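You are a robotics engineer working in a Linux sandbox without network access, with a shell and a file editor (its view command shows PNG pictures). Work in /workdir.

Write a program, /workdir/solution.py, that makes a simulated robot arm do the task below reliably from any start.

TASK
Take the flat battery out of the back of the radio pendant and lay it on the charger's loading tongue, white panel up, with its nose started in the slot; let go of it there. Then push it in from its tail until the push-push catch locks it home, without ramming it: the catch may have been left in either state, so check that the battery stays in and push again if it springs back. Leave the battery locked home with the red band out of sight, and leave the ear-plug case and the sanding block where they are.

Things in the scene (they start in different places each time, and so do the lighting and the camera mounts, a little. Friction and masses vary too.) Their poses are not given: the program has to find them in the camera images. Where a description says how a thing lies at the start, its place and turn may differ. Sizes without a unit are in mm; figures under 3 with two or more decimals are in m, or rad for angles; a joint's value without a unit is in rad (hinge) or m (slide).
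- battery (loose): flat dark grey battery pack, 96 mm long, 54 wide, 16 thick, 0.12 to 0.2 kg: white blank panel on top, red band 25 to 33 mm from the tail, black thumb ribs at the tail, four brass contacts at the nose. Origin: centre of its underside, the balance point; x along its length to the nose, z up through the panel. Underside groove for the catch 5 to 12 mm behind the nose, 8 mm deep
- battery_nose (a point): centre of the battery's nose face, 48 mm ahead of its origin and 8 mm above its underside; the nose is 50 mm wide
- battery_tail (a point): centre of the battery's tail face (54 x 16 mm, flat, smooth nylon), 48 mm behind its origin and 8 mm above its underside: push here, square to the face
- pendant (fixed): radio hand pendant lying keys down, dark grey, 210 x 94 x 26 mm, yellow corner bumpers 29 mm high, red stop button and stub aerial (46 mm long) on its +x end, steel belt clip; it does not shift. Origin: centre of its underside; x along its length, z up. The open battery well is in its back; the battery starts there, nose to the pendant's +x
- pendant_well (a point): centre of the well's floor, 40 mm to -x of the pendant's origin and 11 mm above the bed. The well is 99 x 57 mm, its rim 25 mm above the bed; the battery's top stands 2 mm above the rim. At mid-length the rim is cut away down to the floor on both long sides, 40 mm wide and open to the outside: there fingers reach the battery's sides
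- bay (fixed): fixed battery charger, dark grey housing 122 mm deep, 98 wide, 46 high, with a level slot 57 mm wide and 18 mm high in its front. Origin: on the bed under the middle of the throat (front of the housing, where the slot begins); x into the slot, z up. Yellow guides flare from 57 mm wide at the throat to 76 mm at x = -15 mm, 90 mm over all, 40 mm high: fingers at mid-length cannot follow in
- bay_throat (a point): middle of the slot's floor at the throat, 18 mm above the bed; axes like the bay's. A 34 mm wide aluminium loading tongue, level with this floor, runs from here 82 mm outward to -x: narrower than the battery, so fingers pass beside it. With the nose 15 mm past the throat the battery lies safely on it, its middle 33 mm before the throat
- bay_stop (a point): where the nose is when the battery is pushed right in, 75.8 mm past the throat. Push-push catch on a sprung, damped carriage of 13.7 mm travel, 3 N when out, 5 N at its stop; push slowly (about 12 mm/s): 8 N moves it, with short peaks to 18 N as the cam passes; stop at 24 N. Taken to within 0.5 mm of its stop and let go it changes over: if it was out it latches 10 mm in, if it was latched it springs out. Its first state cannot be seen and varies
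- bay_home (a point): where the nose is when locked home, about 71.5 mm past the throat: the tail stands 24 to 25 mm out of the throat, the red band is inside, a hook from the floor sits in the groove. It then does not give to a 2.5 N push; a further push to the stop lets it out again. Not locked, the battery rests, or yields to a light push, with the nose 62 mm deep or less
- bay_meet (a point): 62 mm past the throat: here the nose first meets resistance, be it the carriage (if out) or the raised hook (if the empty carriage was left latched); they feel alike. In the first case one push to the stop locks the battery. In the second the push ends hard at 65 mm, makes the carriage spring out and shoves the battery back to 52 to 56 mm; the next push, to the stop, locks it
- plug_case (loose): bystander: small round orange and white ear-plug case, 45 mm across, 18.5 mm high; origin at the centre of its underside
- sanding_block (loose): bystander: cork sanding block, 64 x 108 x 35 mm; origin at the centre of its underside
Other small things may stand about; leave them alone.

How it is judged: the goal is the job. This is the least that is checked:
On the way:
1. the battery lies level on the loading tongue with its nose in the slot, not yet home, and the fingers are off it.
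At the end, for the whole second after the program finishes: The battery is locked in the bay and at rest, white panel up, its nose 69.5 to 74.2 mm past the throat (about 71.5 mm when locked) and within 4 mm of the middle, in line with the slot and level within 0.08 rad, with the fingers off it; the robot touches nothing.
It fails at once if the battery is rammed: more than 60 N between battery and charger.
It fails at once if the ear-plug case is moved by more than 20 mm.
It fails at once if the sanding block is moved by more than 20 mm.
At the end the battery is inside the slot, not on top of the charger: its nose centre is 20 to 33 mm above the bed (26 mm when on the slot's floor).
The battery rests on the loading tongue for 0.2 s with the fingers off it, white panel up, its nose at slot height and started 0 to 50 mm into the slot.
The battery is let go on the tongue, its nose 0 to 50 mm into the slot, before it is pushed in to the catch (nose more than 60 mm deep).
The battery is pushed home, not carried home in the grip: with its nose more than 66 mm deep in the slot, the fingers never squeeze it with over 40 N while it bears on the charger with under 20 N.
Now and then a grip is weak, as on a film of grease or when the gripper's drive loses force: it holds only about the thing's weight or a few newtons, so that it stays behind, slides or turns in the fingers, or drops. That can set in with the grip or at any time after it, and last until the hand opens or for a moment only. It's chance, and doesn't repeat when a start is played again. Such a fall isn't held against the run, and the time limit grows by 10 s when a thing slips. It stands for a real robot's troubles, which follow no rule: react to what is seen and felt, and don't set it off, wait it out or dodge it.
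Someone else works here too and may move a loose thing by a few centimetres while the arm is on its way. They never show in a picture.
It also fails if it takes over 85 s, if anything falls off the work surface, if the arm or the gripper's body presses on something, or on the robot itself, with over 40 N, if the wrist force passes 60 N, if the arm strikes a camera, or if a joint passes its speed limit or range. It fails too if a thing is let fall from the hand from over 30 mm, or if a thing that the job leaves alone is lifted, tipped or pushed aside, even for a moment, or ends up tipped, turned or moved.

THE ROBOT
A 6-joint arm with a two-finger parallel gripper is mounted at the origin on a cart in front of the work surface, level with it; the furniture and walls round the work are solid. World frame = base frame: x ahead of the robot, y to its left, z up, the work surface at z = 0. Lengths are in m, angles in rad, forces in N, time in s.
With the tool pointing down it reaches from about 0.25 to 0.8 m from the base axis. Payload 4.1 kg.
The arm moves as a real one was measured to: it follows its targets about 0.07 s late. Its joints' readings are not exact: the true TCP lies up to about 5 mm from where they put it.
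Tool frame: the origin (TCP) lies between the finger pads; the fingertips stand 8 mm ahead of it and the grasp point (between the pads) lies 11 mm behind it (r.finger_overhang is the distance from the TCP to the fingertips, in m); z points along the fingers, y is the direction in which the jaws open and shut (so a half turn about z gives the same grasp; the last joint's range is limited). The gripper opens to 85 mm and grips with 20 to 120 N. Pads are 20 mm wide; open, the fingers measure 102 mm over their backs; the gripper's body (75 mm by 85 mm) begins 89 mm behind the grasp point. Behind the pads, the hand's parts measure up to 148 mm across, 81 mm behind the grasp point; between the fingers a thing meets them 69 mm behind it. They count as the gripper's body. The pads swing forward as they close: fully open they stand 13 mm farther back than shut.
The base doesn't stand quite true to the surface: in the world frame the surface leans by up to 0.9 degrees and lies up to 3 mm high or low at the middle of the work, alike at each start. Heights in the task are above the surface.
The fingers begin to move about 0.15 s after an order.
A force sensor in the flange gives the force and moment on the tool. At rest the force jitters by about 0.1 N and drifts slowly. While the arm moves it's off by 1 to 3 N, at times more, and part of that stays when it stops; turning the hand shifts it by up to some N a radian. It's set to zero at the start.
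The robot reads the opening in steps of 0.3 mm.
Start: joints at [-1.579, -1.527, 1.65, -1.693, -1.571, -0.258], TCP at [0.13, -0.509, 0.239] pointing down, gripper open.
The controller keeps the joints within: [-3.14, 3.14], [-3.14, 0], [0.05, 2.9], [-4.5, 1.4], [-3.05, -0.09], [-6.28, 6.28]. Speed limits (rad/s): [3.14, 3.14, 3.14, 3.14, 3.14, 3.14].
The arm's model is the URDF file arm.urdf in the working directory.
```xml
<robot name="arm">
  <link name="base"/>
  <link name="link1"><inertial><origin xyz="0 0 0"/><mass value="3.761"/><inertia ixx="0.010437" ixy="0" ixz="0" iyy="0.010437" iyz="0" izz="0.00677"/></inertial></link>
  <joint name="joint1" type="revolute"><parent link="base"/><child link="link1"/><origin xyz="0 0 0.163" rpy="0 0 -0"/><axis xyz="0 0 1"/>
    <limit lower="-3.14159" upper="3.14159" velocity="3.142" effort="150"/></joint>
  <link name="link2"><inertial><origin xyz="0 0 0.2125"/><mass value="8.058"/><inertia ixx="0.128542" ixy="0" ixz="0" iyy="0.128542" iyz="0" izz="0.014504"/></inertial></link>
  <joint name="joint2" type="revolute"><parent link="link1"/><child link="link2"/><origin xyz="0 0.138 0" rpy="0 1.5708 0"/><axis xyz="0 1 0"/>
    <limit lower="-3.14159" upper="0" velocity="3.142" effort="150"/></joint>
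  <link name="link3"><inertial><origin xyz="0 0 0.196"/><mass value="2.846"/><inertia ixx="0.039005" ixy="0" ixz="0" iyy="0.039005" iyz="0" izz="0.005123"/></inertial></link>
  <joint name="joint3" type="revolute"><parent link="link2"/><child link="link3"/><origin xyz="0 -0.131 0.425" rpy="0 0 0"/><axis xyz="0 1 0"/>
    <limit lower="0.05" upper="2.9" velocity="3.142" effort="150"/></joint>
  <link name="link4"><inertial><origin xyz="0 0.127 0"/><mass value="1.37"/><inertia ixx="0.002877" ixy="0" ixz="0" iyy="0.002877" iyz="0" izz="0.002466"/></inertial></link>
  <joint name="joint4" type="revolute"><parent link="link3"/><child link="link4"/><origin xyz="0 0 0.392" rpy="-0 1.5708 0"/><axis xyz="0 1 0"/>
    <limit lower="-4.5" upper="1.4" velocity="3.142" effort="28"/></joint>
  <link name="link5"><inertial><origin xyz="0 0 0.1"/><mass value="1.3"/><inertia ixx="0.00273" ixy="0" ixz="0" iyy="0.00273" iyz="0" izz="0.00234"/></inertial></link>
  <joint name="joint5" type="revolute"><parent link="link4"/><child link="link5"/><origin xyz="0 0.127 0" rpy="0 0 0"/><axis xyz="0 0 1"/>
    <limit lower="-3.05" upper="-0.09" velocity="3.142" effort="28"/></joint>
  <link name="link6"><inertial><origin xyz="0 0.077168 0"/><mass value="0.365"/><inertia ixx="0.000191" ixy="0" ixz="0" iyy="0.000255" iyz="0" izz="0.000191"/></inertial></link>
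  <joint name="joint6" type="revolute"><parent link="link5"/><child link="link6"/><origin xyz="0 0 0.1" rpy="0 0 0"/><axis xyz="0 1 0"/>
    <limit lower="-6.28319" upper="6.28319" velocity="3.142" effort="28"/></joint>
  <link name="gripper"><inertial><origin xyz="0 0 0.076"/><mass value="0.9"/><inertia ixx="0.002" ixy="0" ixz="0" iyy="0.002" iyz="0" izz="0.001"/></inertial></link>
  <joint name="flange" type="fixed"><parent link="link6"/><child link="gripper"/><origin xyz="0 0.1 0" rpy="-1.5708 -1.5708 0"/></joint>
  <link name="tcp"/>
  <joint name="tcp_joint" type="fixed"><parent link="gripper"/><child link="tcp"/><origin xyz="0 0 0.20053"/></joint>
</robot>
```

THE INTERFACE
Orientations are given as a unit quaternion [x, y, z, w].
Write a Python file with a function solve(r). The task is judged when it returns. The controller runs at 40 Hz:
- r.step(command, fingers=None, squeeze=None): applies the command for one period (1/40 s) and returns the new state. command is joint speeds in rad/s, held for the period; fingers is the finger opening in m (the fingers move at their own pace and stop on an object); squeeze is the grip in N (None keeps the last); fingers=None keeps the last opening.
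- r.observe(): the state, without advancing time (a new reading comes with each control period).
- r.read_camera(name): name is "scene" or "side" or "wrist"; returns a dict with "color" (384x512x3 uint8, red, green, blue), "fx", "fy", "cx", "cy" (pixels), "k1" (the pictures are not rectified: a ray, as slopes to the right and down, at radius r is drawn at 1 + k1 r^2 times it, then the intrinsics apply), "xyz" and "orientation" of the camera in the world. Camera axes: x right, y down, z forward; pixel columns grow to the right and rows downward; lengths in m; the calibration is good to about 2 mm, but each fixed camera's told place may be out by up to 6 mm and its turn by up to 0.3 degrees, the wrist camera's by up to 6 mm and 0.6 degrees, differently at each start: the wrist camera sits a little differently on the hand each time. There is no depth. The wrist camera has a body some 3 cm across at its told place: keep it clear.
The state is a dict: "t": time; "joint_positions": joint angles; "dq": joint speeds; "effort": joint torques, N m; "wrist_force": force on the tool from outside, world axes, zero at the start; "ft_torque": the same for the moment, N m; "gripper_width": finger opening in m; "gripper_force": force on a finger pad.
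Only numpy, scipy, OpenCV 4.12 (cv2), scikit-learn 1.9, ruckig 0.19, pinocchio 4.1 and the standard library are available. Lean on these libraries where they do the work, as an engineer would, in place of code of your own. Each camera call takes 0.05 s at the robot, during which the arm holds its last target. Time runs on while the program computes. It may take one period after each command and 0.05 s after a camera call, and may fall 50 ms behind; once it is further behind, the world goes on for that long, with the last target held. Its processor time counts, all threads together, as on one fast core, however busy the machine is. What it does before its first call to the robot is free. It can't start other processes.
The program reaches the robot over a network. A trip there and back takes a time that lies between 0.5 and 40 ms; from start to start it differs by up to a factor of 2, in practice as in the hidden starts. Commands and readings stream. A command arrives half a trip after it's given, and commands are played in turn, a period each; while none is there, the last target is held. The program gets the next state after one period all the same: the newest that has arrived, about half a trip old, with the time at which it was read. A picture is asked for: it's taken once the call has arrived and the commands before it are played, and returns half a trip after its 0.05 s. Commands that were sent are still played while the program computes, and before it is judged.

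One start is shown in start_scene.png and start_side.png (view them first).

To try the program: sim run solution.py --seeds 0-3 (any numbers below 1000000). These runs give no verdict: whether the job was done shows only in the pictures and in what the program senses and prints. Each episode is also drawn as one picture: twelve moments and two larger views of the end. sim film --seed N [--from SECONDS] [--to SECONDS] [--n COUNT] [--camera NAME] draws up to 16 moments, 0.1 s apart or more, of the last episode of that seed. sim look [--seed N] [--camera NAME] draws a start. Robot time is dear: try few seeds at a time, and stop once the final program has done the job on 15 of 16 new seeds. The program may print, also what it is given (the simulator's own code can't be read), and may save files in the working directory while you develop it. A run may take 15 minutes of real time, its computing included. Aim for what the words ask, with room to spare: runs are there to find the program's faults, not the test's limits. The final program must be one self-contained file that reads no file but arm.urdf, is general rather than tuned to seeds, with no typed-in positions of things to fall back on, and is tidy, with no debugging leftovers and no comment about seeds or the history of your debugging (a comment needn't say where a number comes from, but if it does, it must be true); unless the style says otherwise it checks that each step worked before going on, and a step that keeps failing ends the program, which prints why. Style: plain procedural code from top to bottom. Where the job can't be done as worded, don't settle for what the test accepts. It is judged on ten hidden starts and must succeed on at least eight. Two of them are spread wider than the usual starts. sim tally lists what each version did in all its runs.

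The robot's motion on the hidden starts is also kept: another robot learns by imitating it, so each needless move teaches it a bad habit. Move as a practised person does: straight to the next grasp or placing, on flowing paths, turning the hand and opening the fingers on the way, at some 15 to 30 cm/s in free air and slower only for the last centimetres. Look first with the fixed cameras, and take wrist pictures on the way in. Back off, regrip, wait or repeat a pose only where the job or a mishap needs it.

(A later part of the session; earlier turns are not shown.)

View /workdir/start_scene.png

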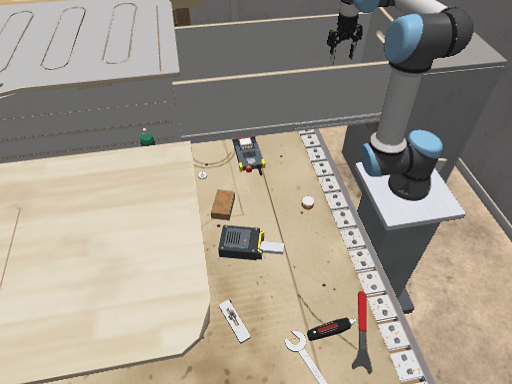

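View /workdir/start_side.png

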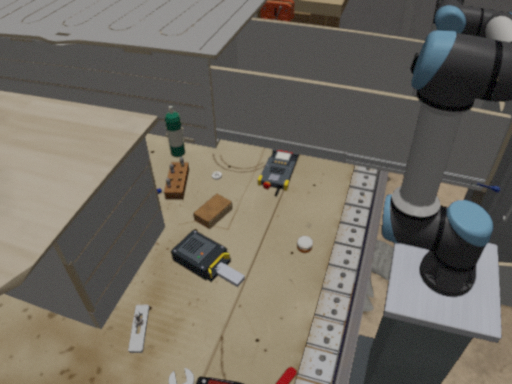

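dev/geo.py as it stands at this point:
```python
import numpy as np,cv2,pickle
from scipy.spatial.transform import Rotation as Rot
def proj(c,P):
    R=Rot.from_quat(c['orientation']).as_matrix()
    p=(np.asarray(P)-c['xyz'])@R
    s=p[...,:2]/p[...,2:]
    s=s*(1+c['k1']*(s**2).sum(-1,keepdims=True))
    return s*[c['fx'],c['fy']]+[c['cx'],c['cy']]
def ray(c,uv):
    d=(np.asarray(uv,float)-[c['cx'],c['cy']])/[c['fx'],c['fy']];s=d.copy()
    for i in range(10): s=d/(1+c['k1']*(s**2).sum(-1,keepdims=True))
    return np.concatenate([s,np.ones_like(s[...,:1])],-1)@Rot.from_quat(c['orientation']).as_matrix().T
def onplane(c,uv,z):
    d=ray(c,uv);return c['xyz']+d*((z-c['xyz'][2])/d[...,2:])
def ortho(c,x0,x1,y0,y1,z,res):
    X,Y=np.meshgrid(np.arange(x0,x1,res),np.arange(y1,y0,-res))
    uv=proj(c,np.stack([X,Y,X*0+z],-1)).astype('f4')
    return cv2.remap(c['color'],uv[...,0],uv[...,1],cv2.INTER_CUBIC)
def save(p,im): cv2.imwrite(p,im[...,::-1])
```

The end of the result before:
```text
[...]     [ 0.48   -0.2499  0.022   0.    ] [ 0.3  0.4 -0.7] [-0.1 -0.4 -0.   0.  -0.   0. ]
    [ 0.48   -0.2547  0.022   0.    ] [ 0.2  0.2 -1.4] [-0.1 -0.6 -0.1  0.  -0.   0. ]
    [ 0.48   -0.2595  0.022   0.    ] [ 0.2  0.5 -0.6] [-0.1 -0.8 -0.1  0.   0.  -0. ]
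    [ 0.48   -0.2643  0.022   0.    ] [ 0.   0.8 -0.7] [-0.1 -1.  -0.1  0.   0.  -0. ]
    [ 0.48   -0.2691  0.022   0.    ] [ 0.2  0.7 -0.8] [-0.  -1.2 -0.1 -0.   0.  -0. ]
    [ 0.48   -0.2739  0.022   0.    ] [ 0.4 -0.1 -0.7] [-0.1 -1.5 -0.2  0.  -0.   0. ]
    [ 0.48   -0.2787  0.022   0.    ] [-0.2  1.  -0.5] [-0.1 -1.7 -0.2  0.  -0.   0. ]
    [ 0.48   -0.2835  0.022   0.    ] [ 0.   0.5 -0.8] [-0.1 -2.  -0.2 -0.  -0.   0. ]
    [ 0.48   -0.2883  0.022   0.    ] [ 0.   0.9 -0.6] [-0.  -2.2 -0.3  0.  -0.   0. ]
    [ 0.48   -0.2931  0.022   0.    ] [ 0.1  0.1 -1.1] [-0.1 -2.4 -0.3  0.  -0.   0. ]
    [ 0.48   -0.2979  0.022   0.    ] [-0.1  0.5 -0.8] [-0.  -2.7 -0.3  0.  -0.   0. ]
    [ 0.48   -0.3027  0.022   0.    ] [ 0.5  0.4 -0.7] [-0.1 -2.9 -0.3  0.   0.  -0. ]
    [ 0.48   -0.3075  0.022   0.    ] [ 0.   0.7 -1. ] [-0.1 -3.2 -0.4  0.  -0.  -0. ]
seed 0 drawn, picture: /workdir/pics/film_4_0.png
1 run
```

```bash
cd /workdir/dev; python3 -c "
from geo import *
pics,log=pickle.load(open('../data/wall.pkl','rb'))
ims=[cv2.resize(c['color'][0:230,150:406] if n!='wrist' else c['color'][154:,256:],None,fx=2.5,fy=2.5,interpolation=cv2.INTER_CUBIC) for n,c,s in pics]
save('/tmp/a.png',np.vstack([np.hstack(ims[:3]),np.hstack(ims[3:])]))"
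```

View /tmp/a.png

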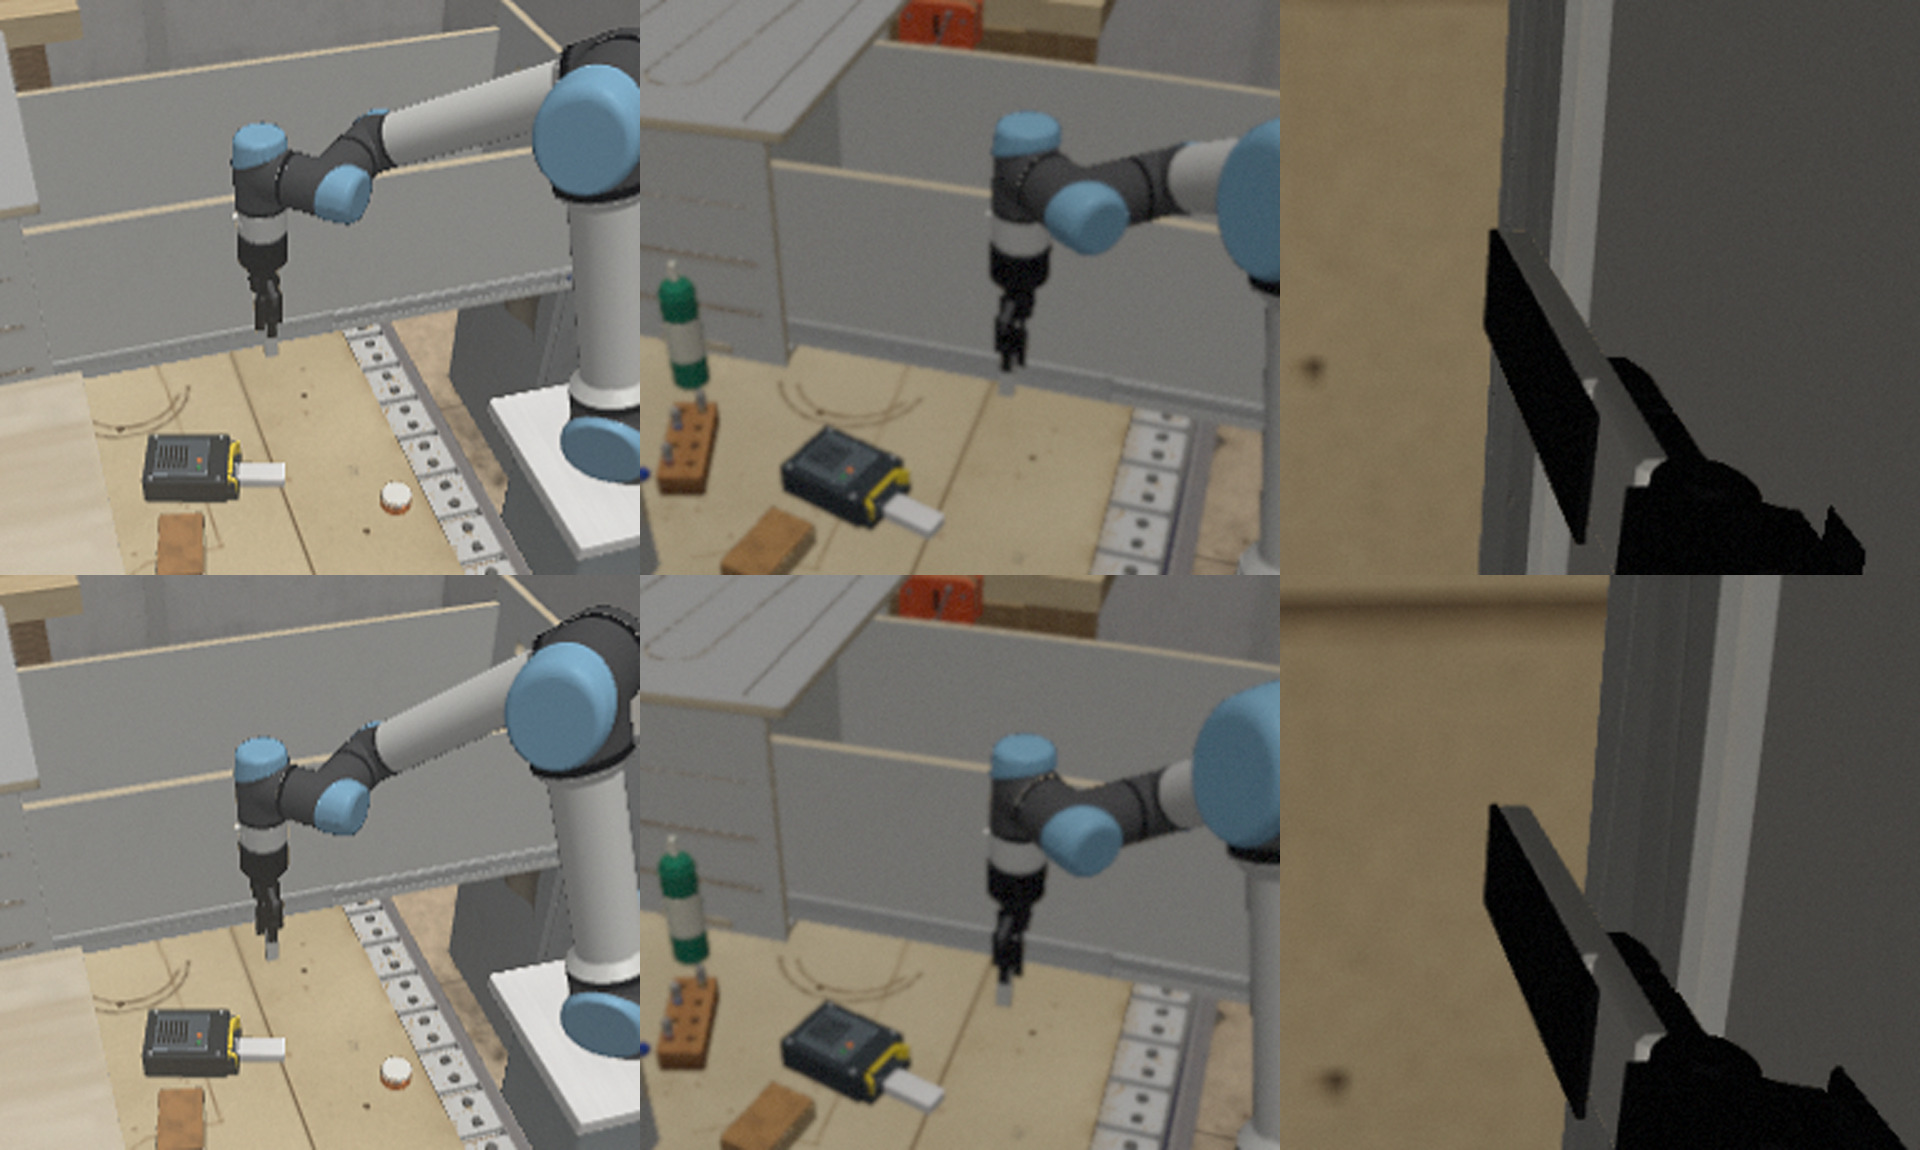

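```bash
cd /workdir/dev; python3 -c "
from geo import *
pics,log=pickle.load(open('../data/explore.pkl','rb'))
w=[c for n,c,s in pics if n=='wrist']
def z(im,x,y,W,H,f): return cv2.resize((255*(im[y:y+H,x:x+W]/255)**.6).astype('u1'),None,fx=f,fy=f,interpolation=cv2.INTER_NEAREST)
save('/tmp/a.png',np.vstack([np.hstack([z(w[i]['color'],120,240,80,140,5),z(w[i]['color'],360,240,80,140,5)]) for i in (0,)]+[np.hstack([z(w[4]['color'],120,240,80,140,5),z(w[4]['color'],360,240,80,140,5)])]))
save('/tmp/b.png',np.vstack([z(w[4]['color'],190,0,220,130,6),z(w[2]['color'],10,0,220,110,6)]))
save('/tmp/c.png',z(w[8]['color'],200,140,180,210,6))
"
```

View /tmp/a.png

View /tmp/b.png

View /tmp/c.png

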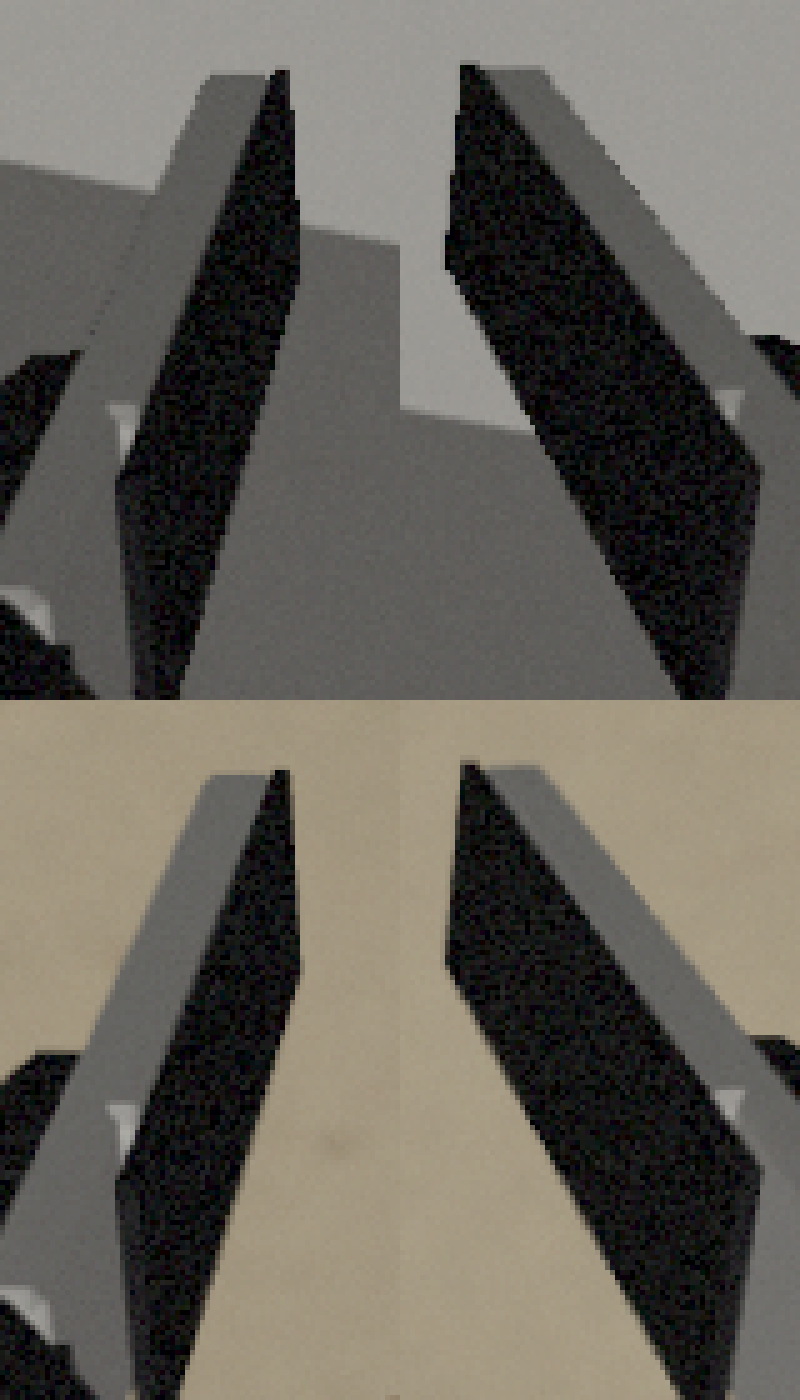

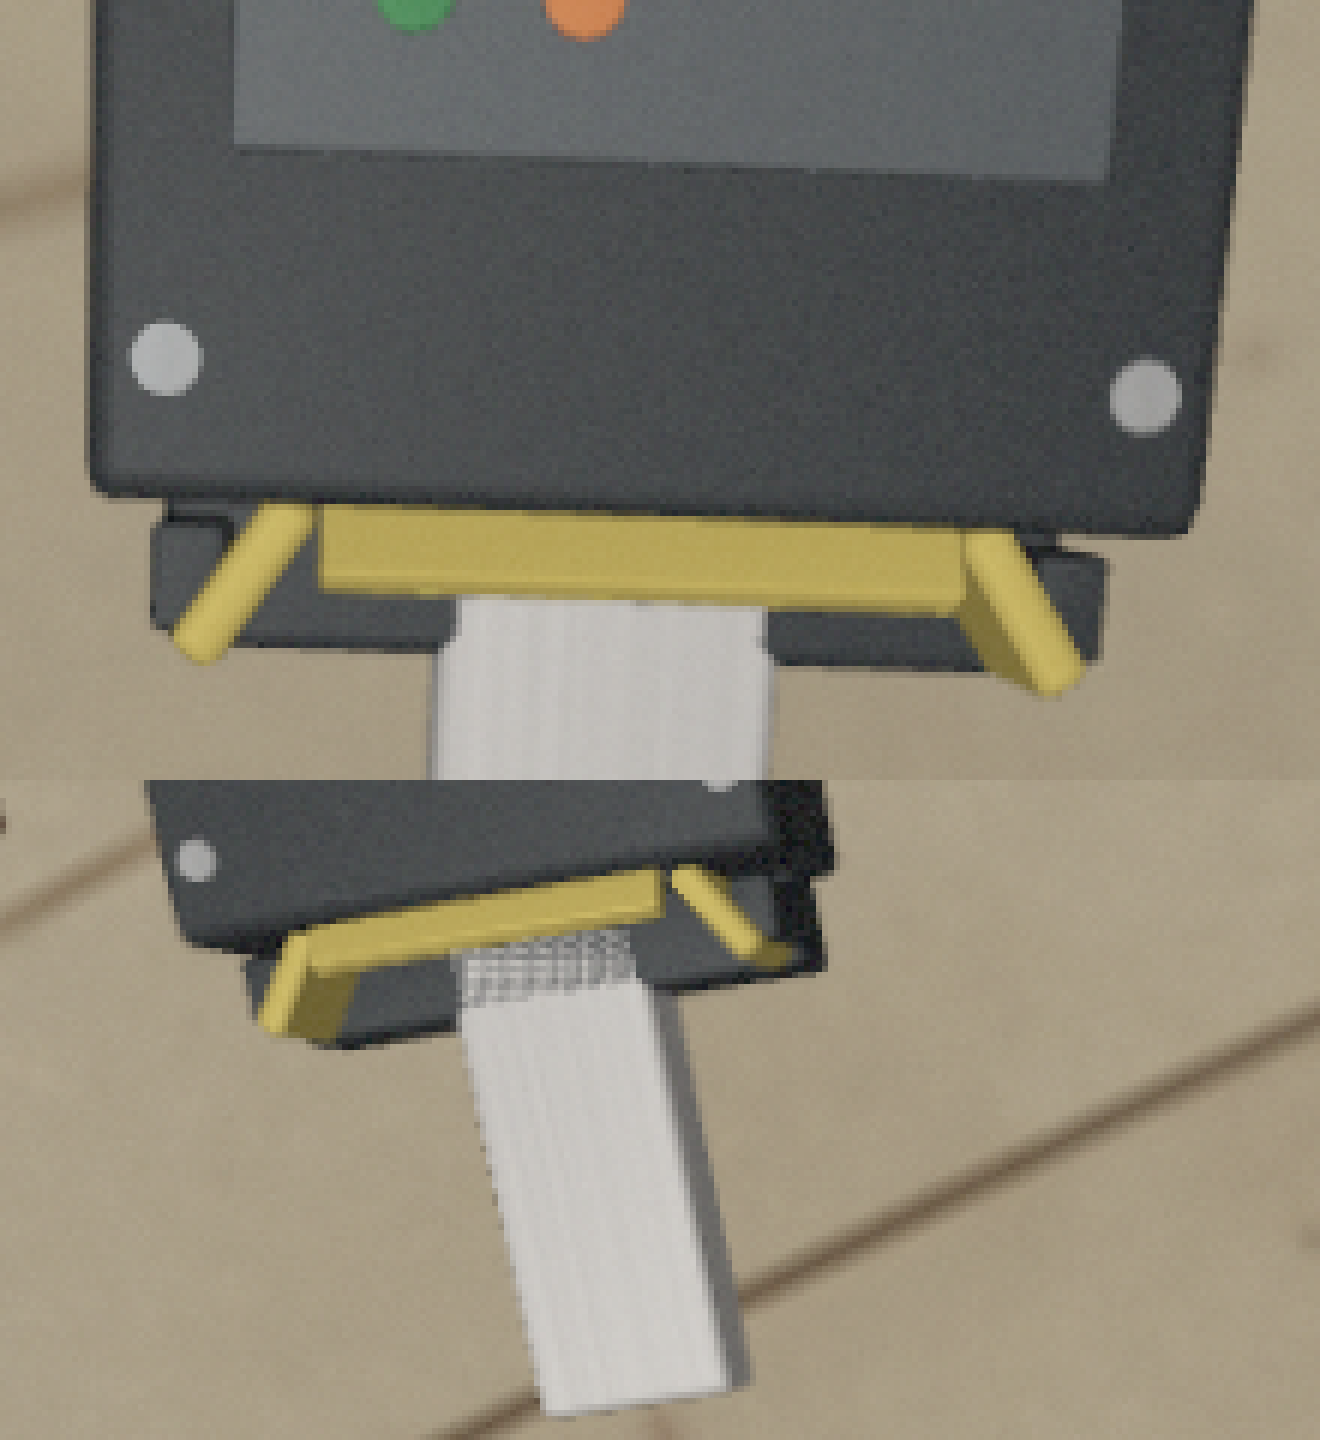

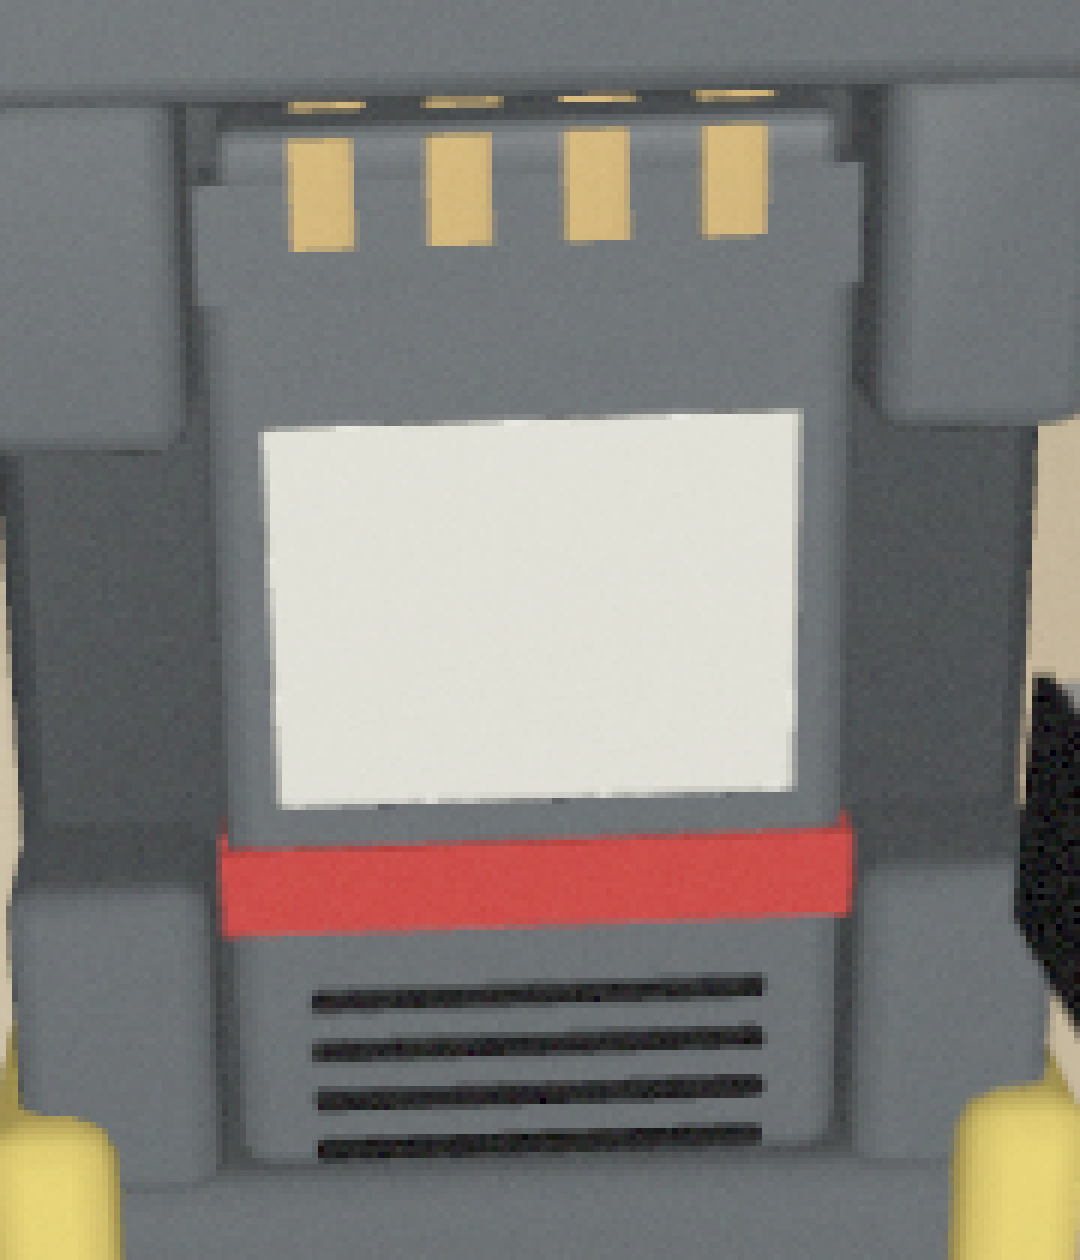

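```bash
cd /workdir; for s in $(seq 100 139); do sim look --seed $s --camera wrist; done | tail -1; cd dev; cat > meas.py <<'E'
from geo import *
from scipy.optimize import least_squares
from scipy.ndimage import map_coordinates,gaussian_filter
import pinocchio as pin
np.set_printoptions(precision=2,suppress=True,linewidth=150)
a=np.array
def line(p,q,n,k=8):
    t=np.linspace(.12,.88,k)[:,None];return np.hstack([a(p)*(1-t)+a(q)*t,np.tile(n,(k,1))])
def rect(x0,x1,y0,y1,z,k=8,s=1):
    return np.vstack([line((x0,y0,z),(x0,y1,z),(-s,0,0),k),line((x1,y0,z),(x1,y1,z),(s,0,0),k),line((x0,y0,z),(x1,y0,z),(0,-s,0),k),line((x0,y1,z),(x1,y1,z),(0,s,0),k)])
def disc(x,y,z,r,k=10):
    t=np.arange(k)*2*np.pi/k;n=np.c_[np.cos(t),np.sin(t),0*t];return np.hstack([a([x,y,z])+r*n,n])
def W(E,p):
    R=Rot.from_rotvec(p[3:6]).as_matrix();return E[:,:3]@R.T*1e-3+p[:3]*1e-3,E[:,3:]@R.T
def meas(c,P,N,rng,ch=0):
    g=gaussian_filter(c['color'][...,ch].astype(float),.7)
    u=proj(c,P);n=proj(c,P+N*1e-4)-u;n/=np.linalg.norm(n,axis=1)[:,None]
    s=np.arange(-rng,rng+.01,.25);S=u[:,None]+s[None,:,None]*n[:,None]
    v=map_coordinates(g,[S[...,1],S[...,0]],order=3,mode='nearest');d=-np.gradient(v,axis=1)*4
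    i=d[:,1:-1].argmax(1)+1;r=np.arange(len(u));A,B,C=d[r,i-1],d[r,i],d[r,i+1]
    off=s[i]+.25*np.clip(.5*(A-C)/(A-2*B+C-1e-9),-1,1)
    ok=(B>4)&(u>4).all(1)&(u<[508,380]).all(1)
    return u+off[:,None]*n,n,ok
def fit(fn,x,views,rngs,prior):
    x0=x.copy()
    for rng in rngs:
        ms=[meas(c,*fn(x,i),rng) for i,c in enumerate(views)]
        def res(x): return np.concatenate([(((proj(c,fn(x,i)[0])-m[0])*m[1]).sum(1))[m[2]] for i,(c,m) in enumerate(zip(views,ms))]+[(x-x0)/prior])
        o=least_squares(res,x,loss='cauchy',f_scale=max(.3,rng/6),x_scale=prior);x=o.x
    return x,np.median(abs(o.fun))
def draw(fn,x,views,path):
    ims=[]
    for i,c in enumerate(views):
        im=cv2.resize(c['color'],None,fx=2,fy=2)
        for u in proj(c,fn(x,i)[0]): cv2.circle(im,tuple(np.round(u*2+.5).astype(int)),1,(0,255,255),-1)
        ims.append(im[:,250:850])
    save(path,np.hstack(ims))
if __name__=='__main__':
    pics,log=pickle.load(open('../data/explore.pkl','rb'))
    w=[c for n,c,s in pics if n=='wrist']
    def tri(obs):
        A=np.zeros((3,3));B=np.zeros(3)
        for c,u in obs:
            v=ray(c,u);v/=np.linalg.norm(v);M=np.eye(3)-np.outer(v,v);A+=M;B+=M@c['xyz']
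        return np.linalg.solve(A,B)*1e3
    zb=.028
    q=lambda x,y:onplane(w[8],(200+(x-2.5)/6,140+(y-2.5)/6),zb)*1e3
    pts={k:q(*v) for k,v in dict(p0=(262,432),p1=(802,408),p2=(280,808),p3=(792,788),r0=(222,852),r1=(850,826),r2=(222,938),c0=(288,140),c1=(354,250),c2=(425,135),c3=(767,235),nose=(520,120),tail=(540,1155)).items()}
    yaw=np.arctan2(*(pts['r1']-pts['r0'])[1::-1])+np.pi/2;R=Rot.from_rotvec([0,0,yaw]).as_matrix();o=(pts['r0']+pts['r1'])/2+R@[15,0,-16]
    for k,v in pts.items(): print(k,R.T@(v-o))
    def bat(x,i):
        p0,p1,pw,rw,c0,c1,cw,cp,r0=x[6:]
        E=np.vstack([rect(p0,p1,-pw,pw,16),rect(r0,-15,-rw,rw,16)]+[rect(c0,c1,k*cp-cw,k*cp+cw,16,3) for k in (-1.5,-.5,.5,1.5)])
        return W(E,x)
    x=np.r_[o,0,0,yaw,-11,22,22.5,27,37,46,2.7,11,-23]
    x,e=fit(bat,x,w[6:9],(6,4,2,2),a([10,10,10,.003,.003,.1]+[5]*9));print(x,e);draw(bat,x,w[6:9],'/tmp/a.png')
    q=lambda x,y,z:onplane(w[4],(190+(x-2.5)/6,(y-2.5)/6),z+.001)*1e3
    pts={k:q(*v) for k,v in dict(s0=(166,358,.046),s1=(1146,398,.046),h0=(90,495,.046),h1=(1195,535,.046),l0=(322,588,.042),l1=(960,614,.042),pl0=(234,145,.046),pl1=(1108,184,.046),led=(585,0,.046),g0=(200,660,.04),t0=(425,1290,.018),t1=(725,1300,.018)).items()}
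    yaw=np.arctan2(*(pts['s1']-pts['s0'])[1::-1])+np.pi/2;R=Rot.from_rotvec([0,0,yaw]).as_matrix();o=(pts['h0']+pts['h1'])/2+R@[0,0,-46]
    for k,v in pts.items(): print(k,R.T@(v-o))
    def bay(x,i):
        sx,sy,sr,hw,lx,lz,sz,te,lw,hz=x[6:]
        E=np.vstack([disc(sx,sy,sz,sr),disc(sx,-sy,sz,sr),line((4,hw,hz),(60,hw,hz),(0,-1,0)),line((4,-hw,hz),(60,-hw,hz),(0,1,0)),
          line((0,-28,46),(0,28,46),(1,0,0)),line((lx,18,lz),(lx,27,lz),(-1,0,0),4),line((lx,-18,lz),(lx,-27,lz),(-1,0,0),4),
          line((te,-16,18),(te,16,18),(-1,0,0))])
        return W(E,x)
    x=np.r_[o,0,0,yaw,12,42,3,48.5,-8,42,46.5,-82,28,45]
    x,e=fit(bay,x,w[2:6],(6,4,2,2),a([10,10,10,.003,.003,.1]+[5]*10));print(x,e);draw(bay,x,w[2:5],'/tmp/b.png')
E
python3 meas.py; python3 -c "
import cv2,numpy as np
cv2.imwrite('/tmp/a.png',np.vstack([cv2.imread('/tmp/a.png'),cv2.imread('/tmp/b.png')[:480]]))"
```

View /tmp/a.png

```text
picture: /workdir/pics/look_77.png
p0 [23.33 22.06 16.  ]
p1 [ 23.48 -22.57  16.  ]
p2 [-10.99  22.1   16.  ]
p3 [-11.1  -22.21  16.  ]
r0 [-15.    27.33  16.  ]
r1 [-15.   -27.33  16.  ]
r2 [-23.41  27.76  16.  ]
c0 [47.81 18.84 16.  ]
c1 [38.51 13.9  16.  ]
c2 [47.75  7.88 16.  ]
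c3 [ 38.34 -19.55  16.  ]
nose [48.66  0.27 16.  ]
tail [-46.89   0.1   16.  ]
[625.55 179.4   13.62  -0.     0.     1.61 -10.92  23.18  22.03  27.34  38.22  47.33   2.55  11.01 -23.19] 0.08721177393428545
s0 [11.68 42.47 46.  ]
s1 [ 11.68 -43.27  46.  ]
h0 [-0.15 48.95 46.  ]
h1 [  0.15 -48.95  46.  ]
l0 [-7.77 28.36 42.  ]
l1 [ -7.9  -29.51  42.  ]
pl0 [29.44 36.99 46.  ]
pl1 [ 29.33 -38.07  46.  ]
led [42.16  7.73 46.  ]
g0 [-14.75  39.34  40.  ]
t0 [-82.42  15.32  18.  ]
t1 [-82.47 -16.87  18.  ]
[ 590.   -101.92   -2.68    0.      0.     -0.27   11.97   41.48    2.95   48.43   -7.53   44.74   57.43  -82.3    28.     54.15] 0.15322865763461363
```

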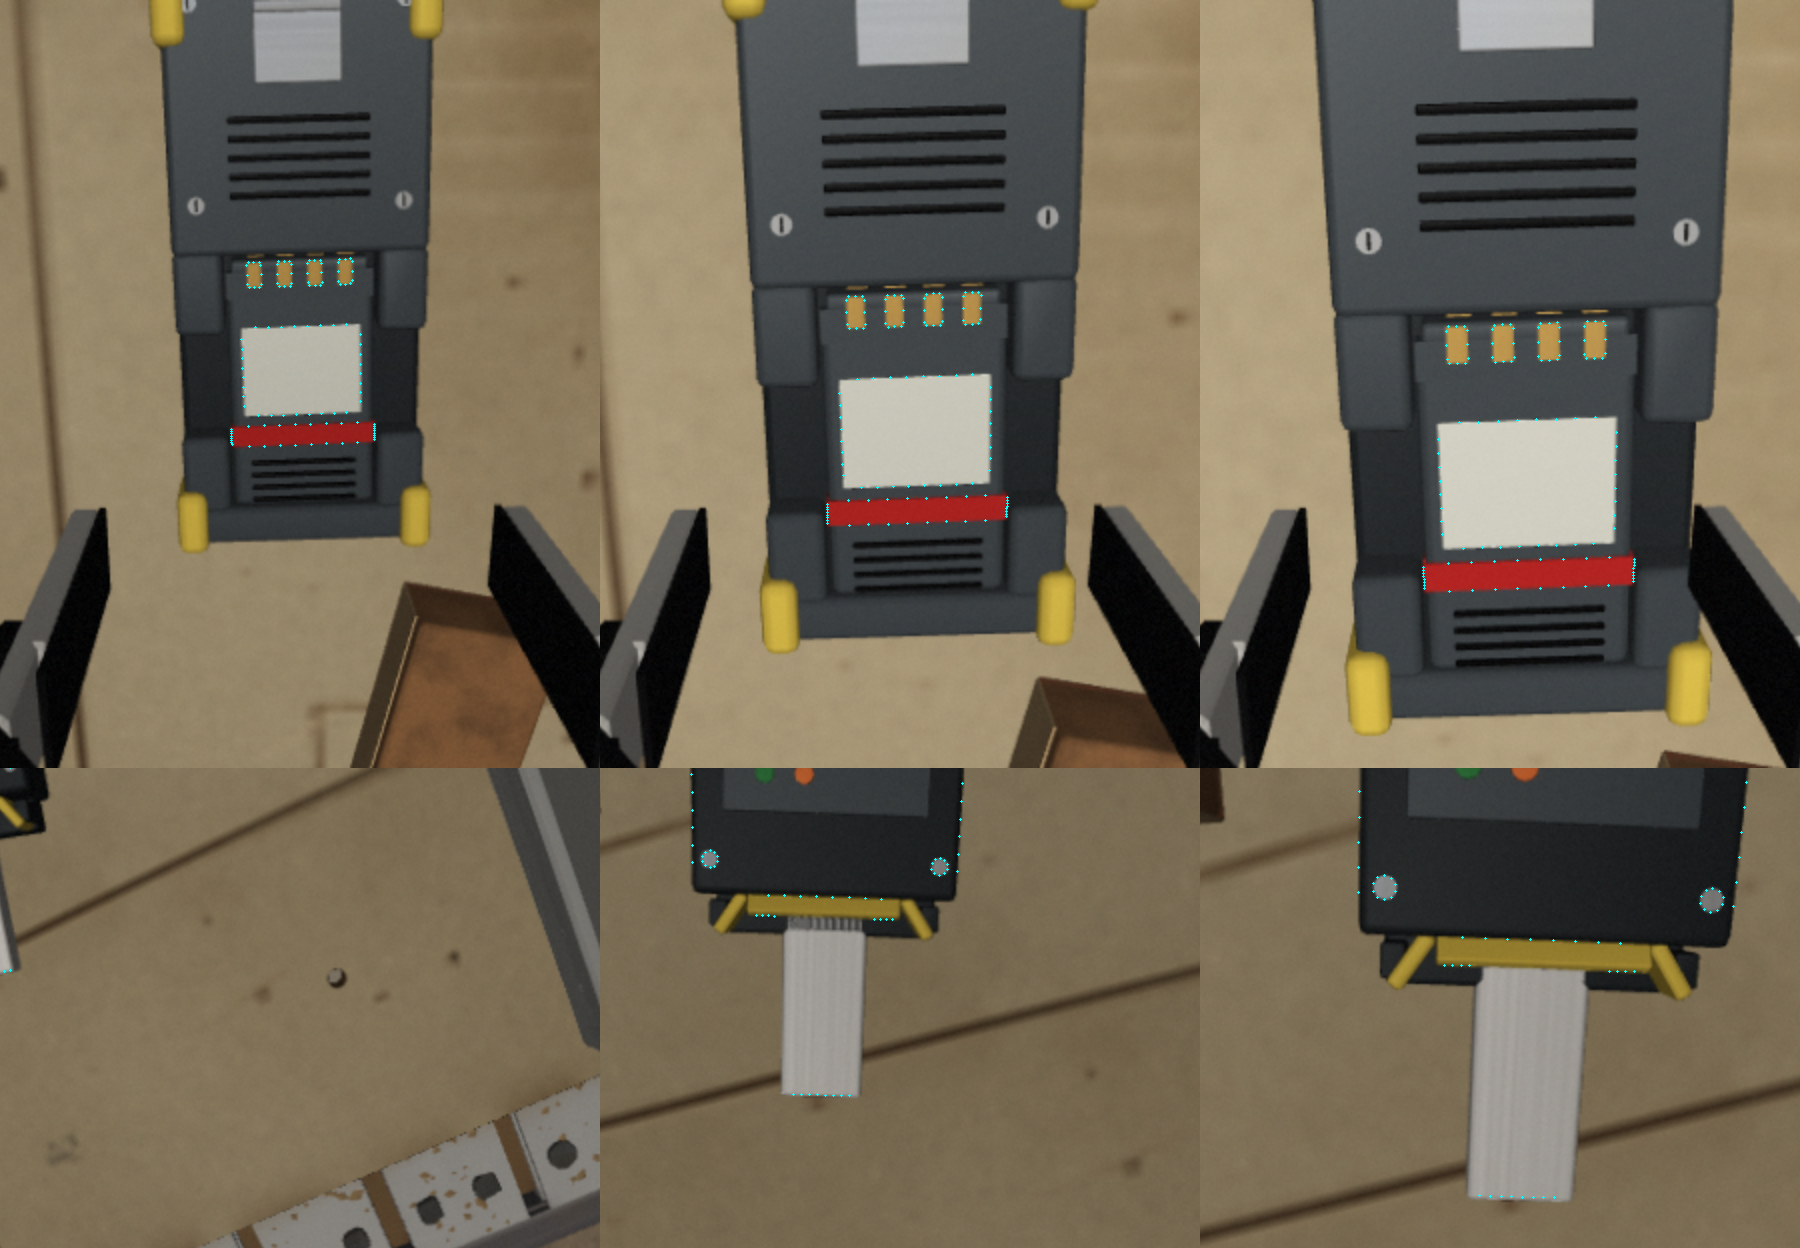

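```bash
cd /workdir/dev; cat > meas2.py <<'E'
from meas import *
pics,log=pickle.load(open('../data/explore.pkl','rb'))
w=[(c,s) for n,c,s in pics if n=='wrist']
M=pin.buildModelFromUrdf('../arm.urdf');D=M.createData()
def fk(q):
    pin.framesForwardKinematics(M,D,q);return D.oMf[M.getFrameId('tcp')].homogeneous.copy()
def H(c):
    T=np.eye(4);T[:3,:3]=Rot.from_quat(c['orientation']).as_matrix();T[:3,3]=c['xyz'];return T
def withpose(c,T): return dict(c,xyz=T[:3,3],orientation=Rot.from_matrix(T[:3,:3]).as_quat())
for c,s in w[:6]:
    m=np.linalg.inv(fk(s['joint_positions']))@H(c);print(m[:3,3]*1e3,Rot.from_matrix(m[:3,:3]).as_rotvec(degrees=True))
m=np.linalg.inv(fk(w[4][1]['joint_positions']))@H(w[4][0])
c0=withpose(w[0][0],m)
ims=[w[0][0]['color']]+[cv2.imread(f'../pics/look_{i}.png')[...,::-1] for i in range(38,78)]
views=[dict(c0,color=im) for im in ims]
def pads(g):
    hw,zt,t,L=g;W0=42.77;E=[]
    for s in (1,-1):
        E+=[line((-hw,s*W0,zt),(hw,s*W0,zt),(0,s,0)),line((-hw,s*W0,zt),(-hw,s*W0,zt-L*.9),(0,s,0)),line((hw,s*(W0+t),zt),(hw,s*(W0+t),zt-L*.75),(0,-s,0)),
            line((hw,s*(W0+t),zt-L),(hw-10,s*(W0+t),zt-L),(0,-s,0),4)]
    return np.vstack(E)
g=a([11,-5,1.3,37.5]);X=[]
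for c in views:
    best=None
    gi=gaussian_filter(c['color'][...,0].astype(float),1)
    for dx in range(-8,9,2):
      for dy in range(-8,9,2):
        for dz in (-5,0,5):
          P,N=W(pads(g),a([dx,dy,dz,0,0,0.]));u=proj(c,P+N*5e-4);v=proj(c,P-N*1e-3)
          sc=(map_coordinates(gi,v.T[::-1],order=1,mode='nearest').clip(0,40)-map_coordinates(gi,u.T[::-1],order=1,mode='nearest').clip(0,40)).mean()
          if best is None or sc>best[0]: best=(sc,[dx,dy,dz])
    x,e=fit(lambda x,i:W(pads(x[6:]),x),np.r_[best[1],0,0,0,g],[c],(5,3,2),a([10,10,10,.003,.003,.003,1,.001,1,3]))
    X.append(np.r_[x[:3],np.degrees(x[3:6]),x[6:],e])
X=a(X);print(X);print(X.mean(0));print(X.std(0))
E
python3 meas2.py
```

```text
[  84.06  -10.69 -180.12] [-12.76 -12.65  89.35]
[  84.06  -10.69 -180.12] [-12.76 -12.65  89.35]
[  81.28   -2.39 -186.09] [-12.7  -12.65  89.95]
[  84.06  -10.69 -180.11] [-12.76 -12.65  89.35]
[  84.06  -10.69 -180.11] [-12.76 -12.65  89.35]
[  84.06  -10.69 -180.11] [-12.76 -12.65  89.35]
[[-4.65  0.84 -1.02  0.   -0.   -0.   10.98 -5.    1.3  36.98  0.2 ]
 [-4.57 -1.26 -0.45  0.    0.    0.    1.37 -5.    1.3  37.45  0.06]
 [-0.01 -0.26 -1.42 -0.01 -0.   -0.9  10.84 -5.    0.1  34.94  0.26]
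 [ 1.47 -1.3   5.66  0.    0.   -0.   -5.13 -5.    1.3  37.41  0.14]
 [-0.41  2.11  0.3   0.01 -0.    0.   11.02 -5.    0.03 42.19  0.21]
 [ 0.06 -2.22 -0.82 -0.63 -0.   -0.81 10.88 -5.   -0.01 37.81  0.19]
 [-0.53  4.59 -0.73  0.   -0.   -0.01 10.98 -5.    1.3  33.03  0.24]
 [ 1.6  -0.37 -1.69  0.   -0.   -0.02  7.95 -5.    0.75 37.43  0.16]
 [-0.59  0.65  2.97  0.    0.   -0.    0.81 -5.    1.3  37.41  0.03]
 [-1.98 -1.54  3.79 -0.01 -0.   -0.01 10.81 -5.    0.4  34.52  0.22]
 [-0.55  5.09 -0.9   0.   -0.   -0.01 10.98 -5.    1.3  32.59  0.23]
 [-2.62 -0.74 -2.97 -0.    0.    0.    3.87 -5.    1.42 34.75  0.18]
 [-0.46  0.48 -0.27  0.04  0.   -0.02 11.04 -5.    2.11 38.75  0.21]
 [-0.6   2.65 -1.35  0.    0.    0.    0.24 -5.    1.3  37.45  0.02]
 [ 7.62  0.01  0.57 -0.03 -0.   -0.02 15.03 -5.   -0.42 41.08  0.23]
 [ 0.8   1.08 -6.14 -0.01 -0.    0.01 10.92 -5.    1.48 38.96  0.11]
 [ 1.53 -1.24  6.95  0.    0.   -0.    0.33 -5.    1.3  37.4   0.03]
 [ 8.02 -3.71  1.51  0.01 -0.    2.38 10.94 -5.   -0.89 38.46  0.19]
 [-0.55 -0.29  5.74  0.    0.    0.   -4.1  -5.    1.3  37.4   0.16]
 [-0.46 -2.8   2.    0.    0.    0.    0.32 -5.    1.3  37.45  0.02]
 [-6.13  0.68 -3.29 -0.02 -0.    0.01  7.18 -5.    1.61 39.15  0.23]
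 [-0.52 -3.71  1.98  0.    0.    0.    0.77 -5.    1.3  37.45  0.03]
 [ 3.68  2.87 -2.21  0.01 -0.   -0.    7.72 -5.    1.73 39.22  0.29]
 [ 0.15 -0.06  3.9  -0.02 -0.   -0.02 10.75 -5.    0.36 33.73  0.27]
 [-2.62 -1.37 -1.85  0.    0.   -0.    0.44 -5.    1.3  37.4   0.03]
 [-2.6  -0.27  2.56  0.01  0.   -0.01  5.2  -5.    1.28 35.23  0.23]
 [ 1.81  1.19 -0.28 -0.02  0.   -0.01 11.12 -5.   -0.22 40.42  0.27]
 [-0.5  -2.62  0.8  -0.    0.    0.    0.07 -5.    1.3  -2.63  0.06]
 [-0.07 -2.79  2.95  0.58 -0.   -0.   10.96 -5.    2.29 38.82  0.18]
 [ 4.97  2.39  0.27 -0.25  0.    0.01 11.08 -5.    3.13 36.91  0.19]
 [-4.48 -3.3   2.4   0.    0.    0.   -7.44 -5.    1.3  37.42  0.14]
 [-4.52  4.57  1.02  0.    0.   -0.    1.39 -5.    1.3  37.42  0.16]
 [ 3.75 -2.95  2.1  -0.01 -0.   -0.01  4.33 -5.    1.16 41.1   0.16]
 [ 1.17  1.15 -1.53 -0.06 -0.   -0.03 10.73 -5.    0.52 36.54  0.11]
 [ 5.33 -1.36 -3.09 -0.   -0.   -0.01 10.79 -5.    0.23 35.25  0.13]
 [-8.24  1.83 -5.16  0.    0.    0.   11.   -5.    2.08 37.36  0.09]
 [-2.36 -2.76  5.47 -0.01  0.   -0.   11.05 -5.    2.26 37.66  0.22]
 [ 4.36 -5.81  3.38  0.01 -0.   -0.03 10.57 -5.    0.11 38.46  0.15]
 [ 5.56  1.39  1.59  0.   -0.   -0.   10.99 -5.    1.3  33.51  0.22]
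 [ 3.47 -8.25 -0.16  0.03  0.   -0.   11.05 -5.    2.39 37.99  0.16]
 [-4.64 -1.84 -2.25  0.    0.    0.    2.51 -5.    1.3  37.32  0.12]]
[ 0.02 -0.47  0.5  -0.01 -0.    0.01  6.64 -5.    1.12 36.32  0.16]
[3.56 2.68 2.89 0.14 0.   0.42 5.57 0.   0.81 6.5  0.08]
```

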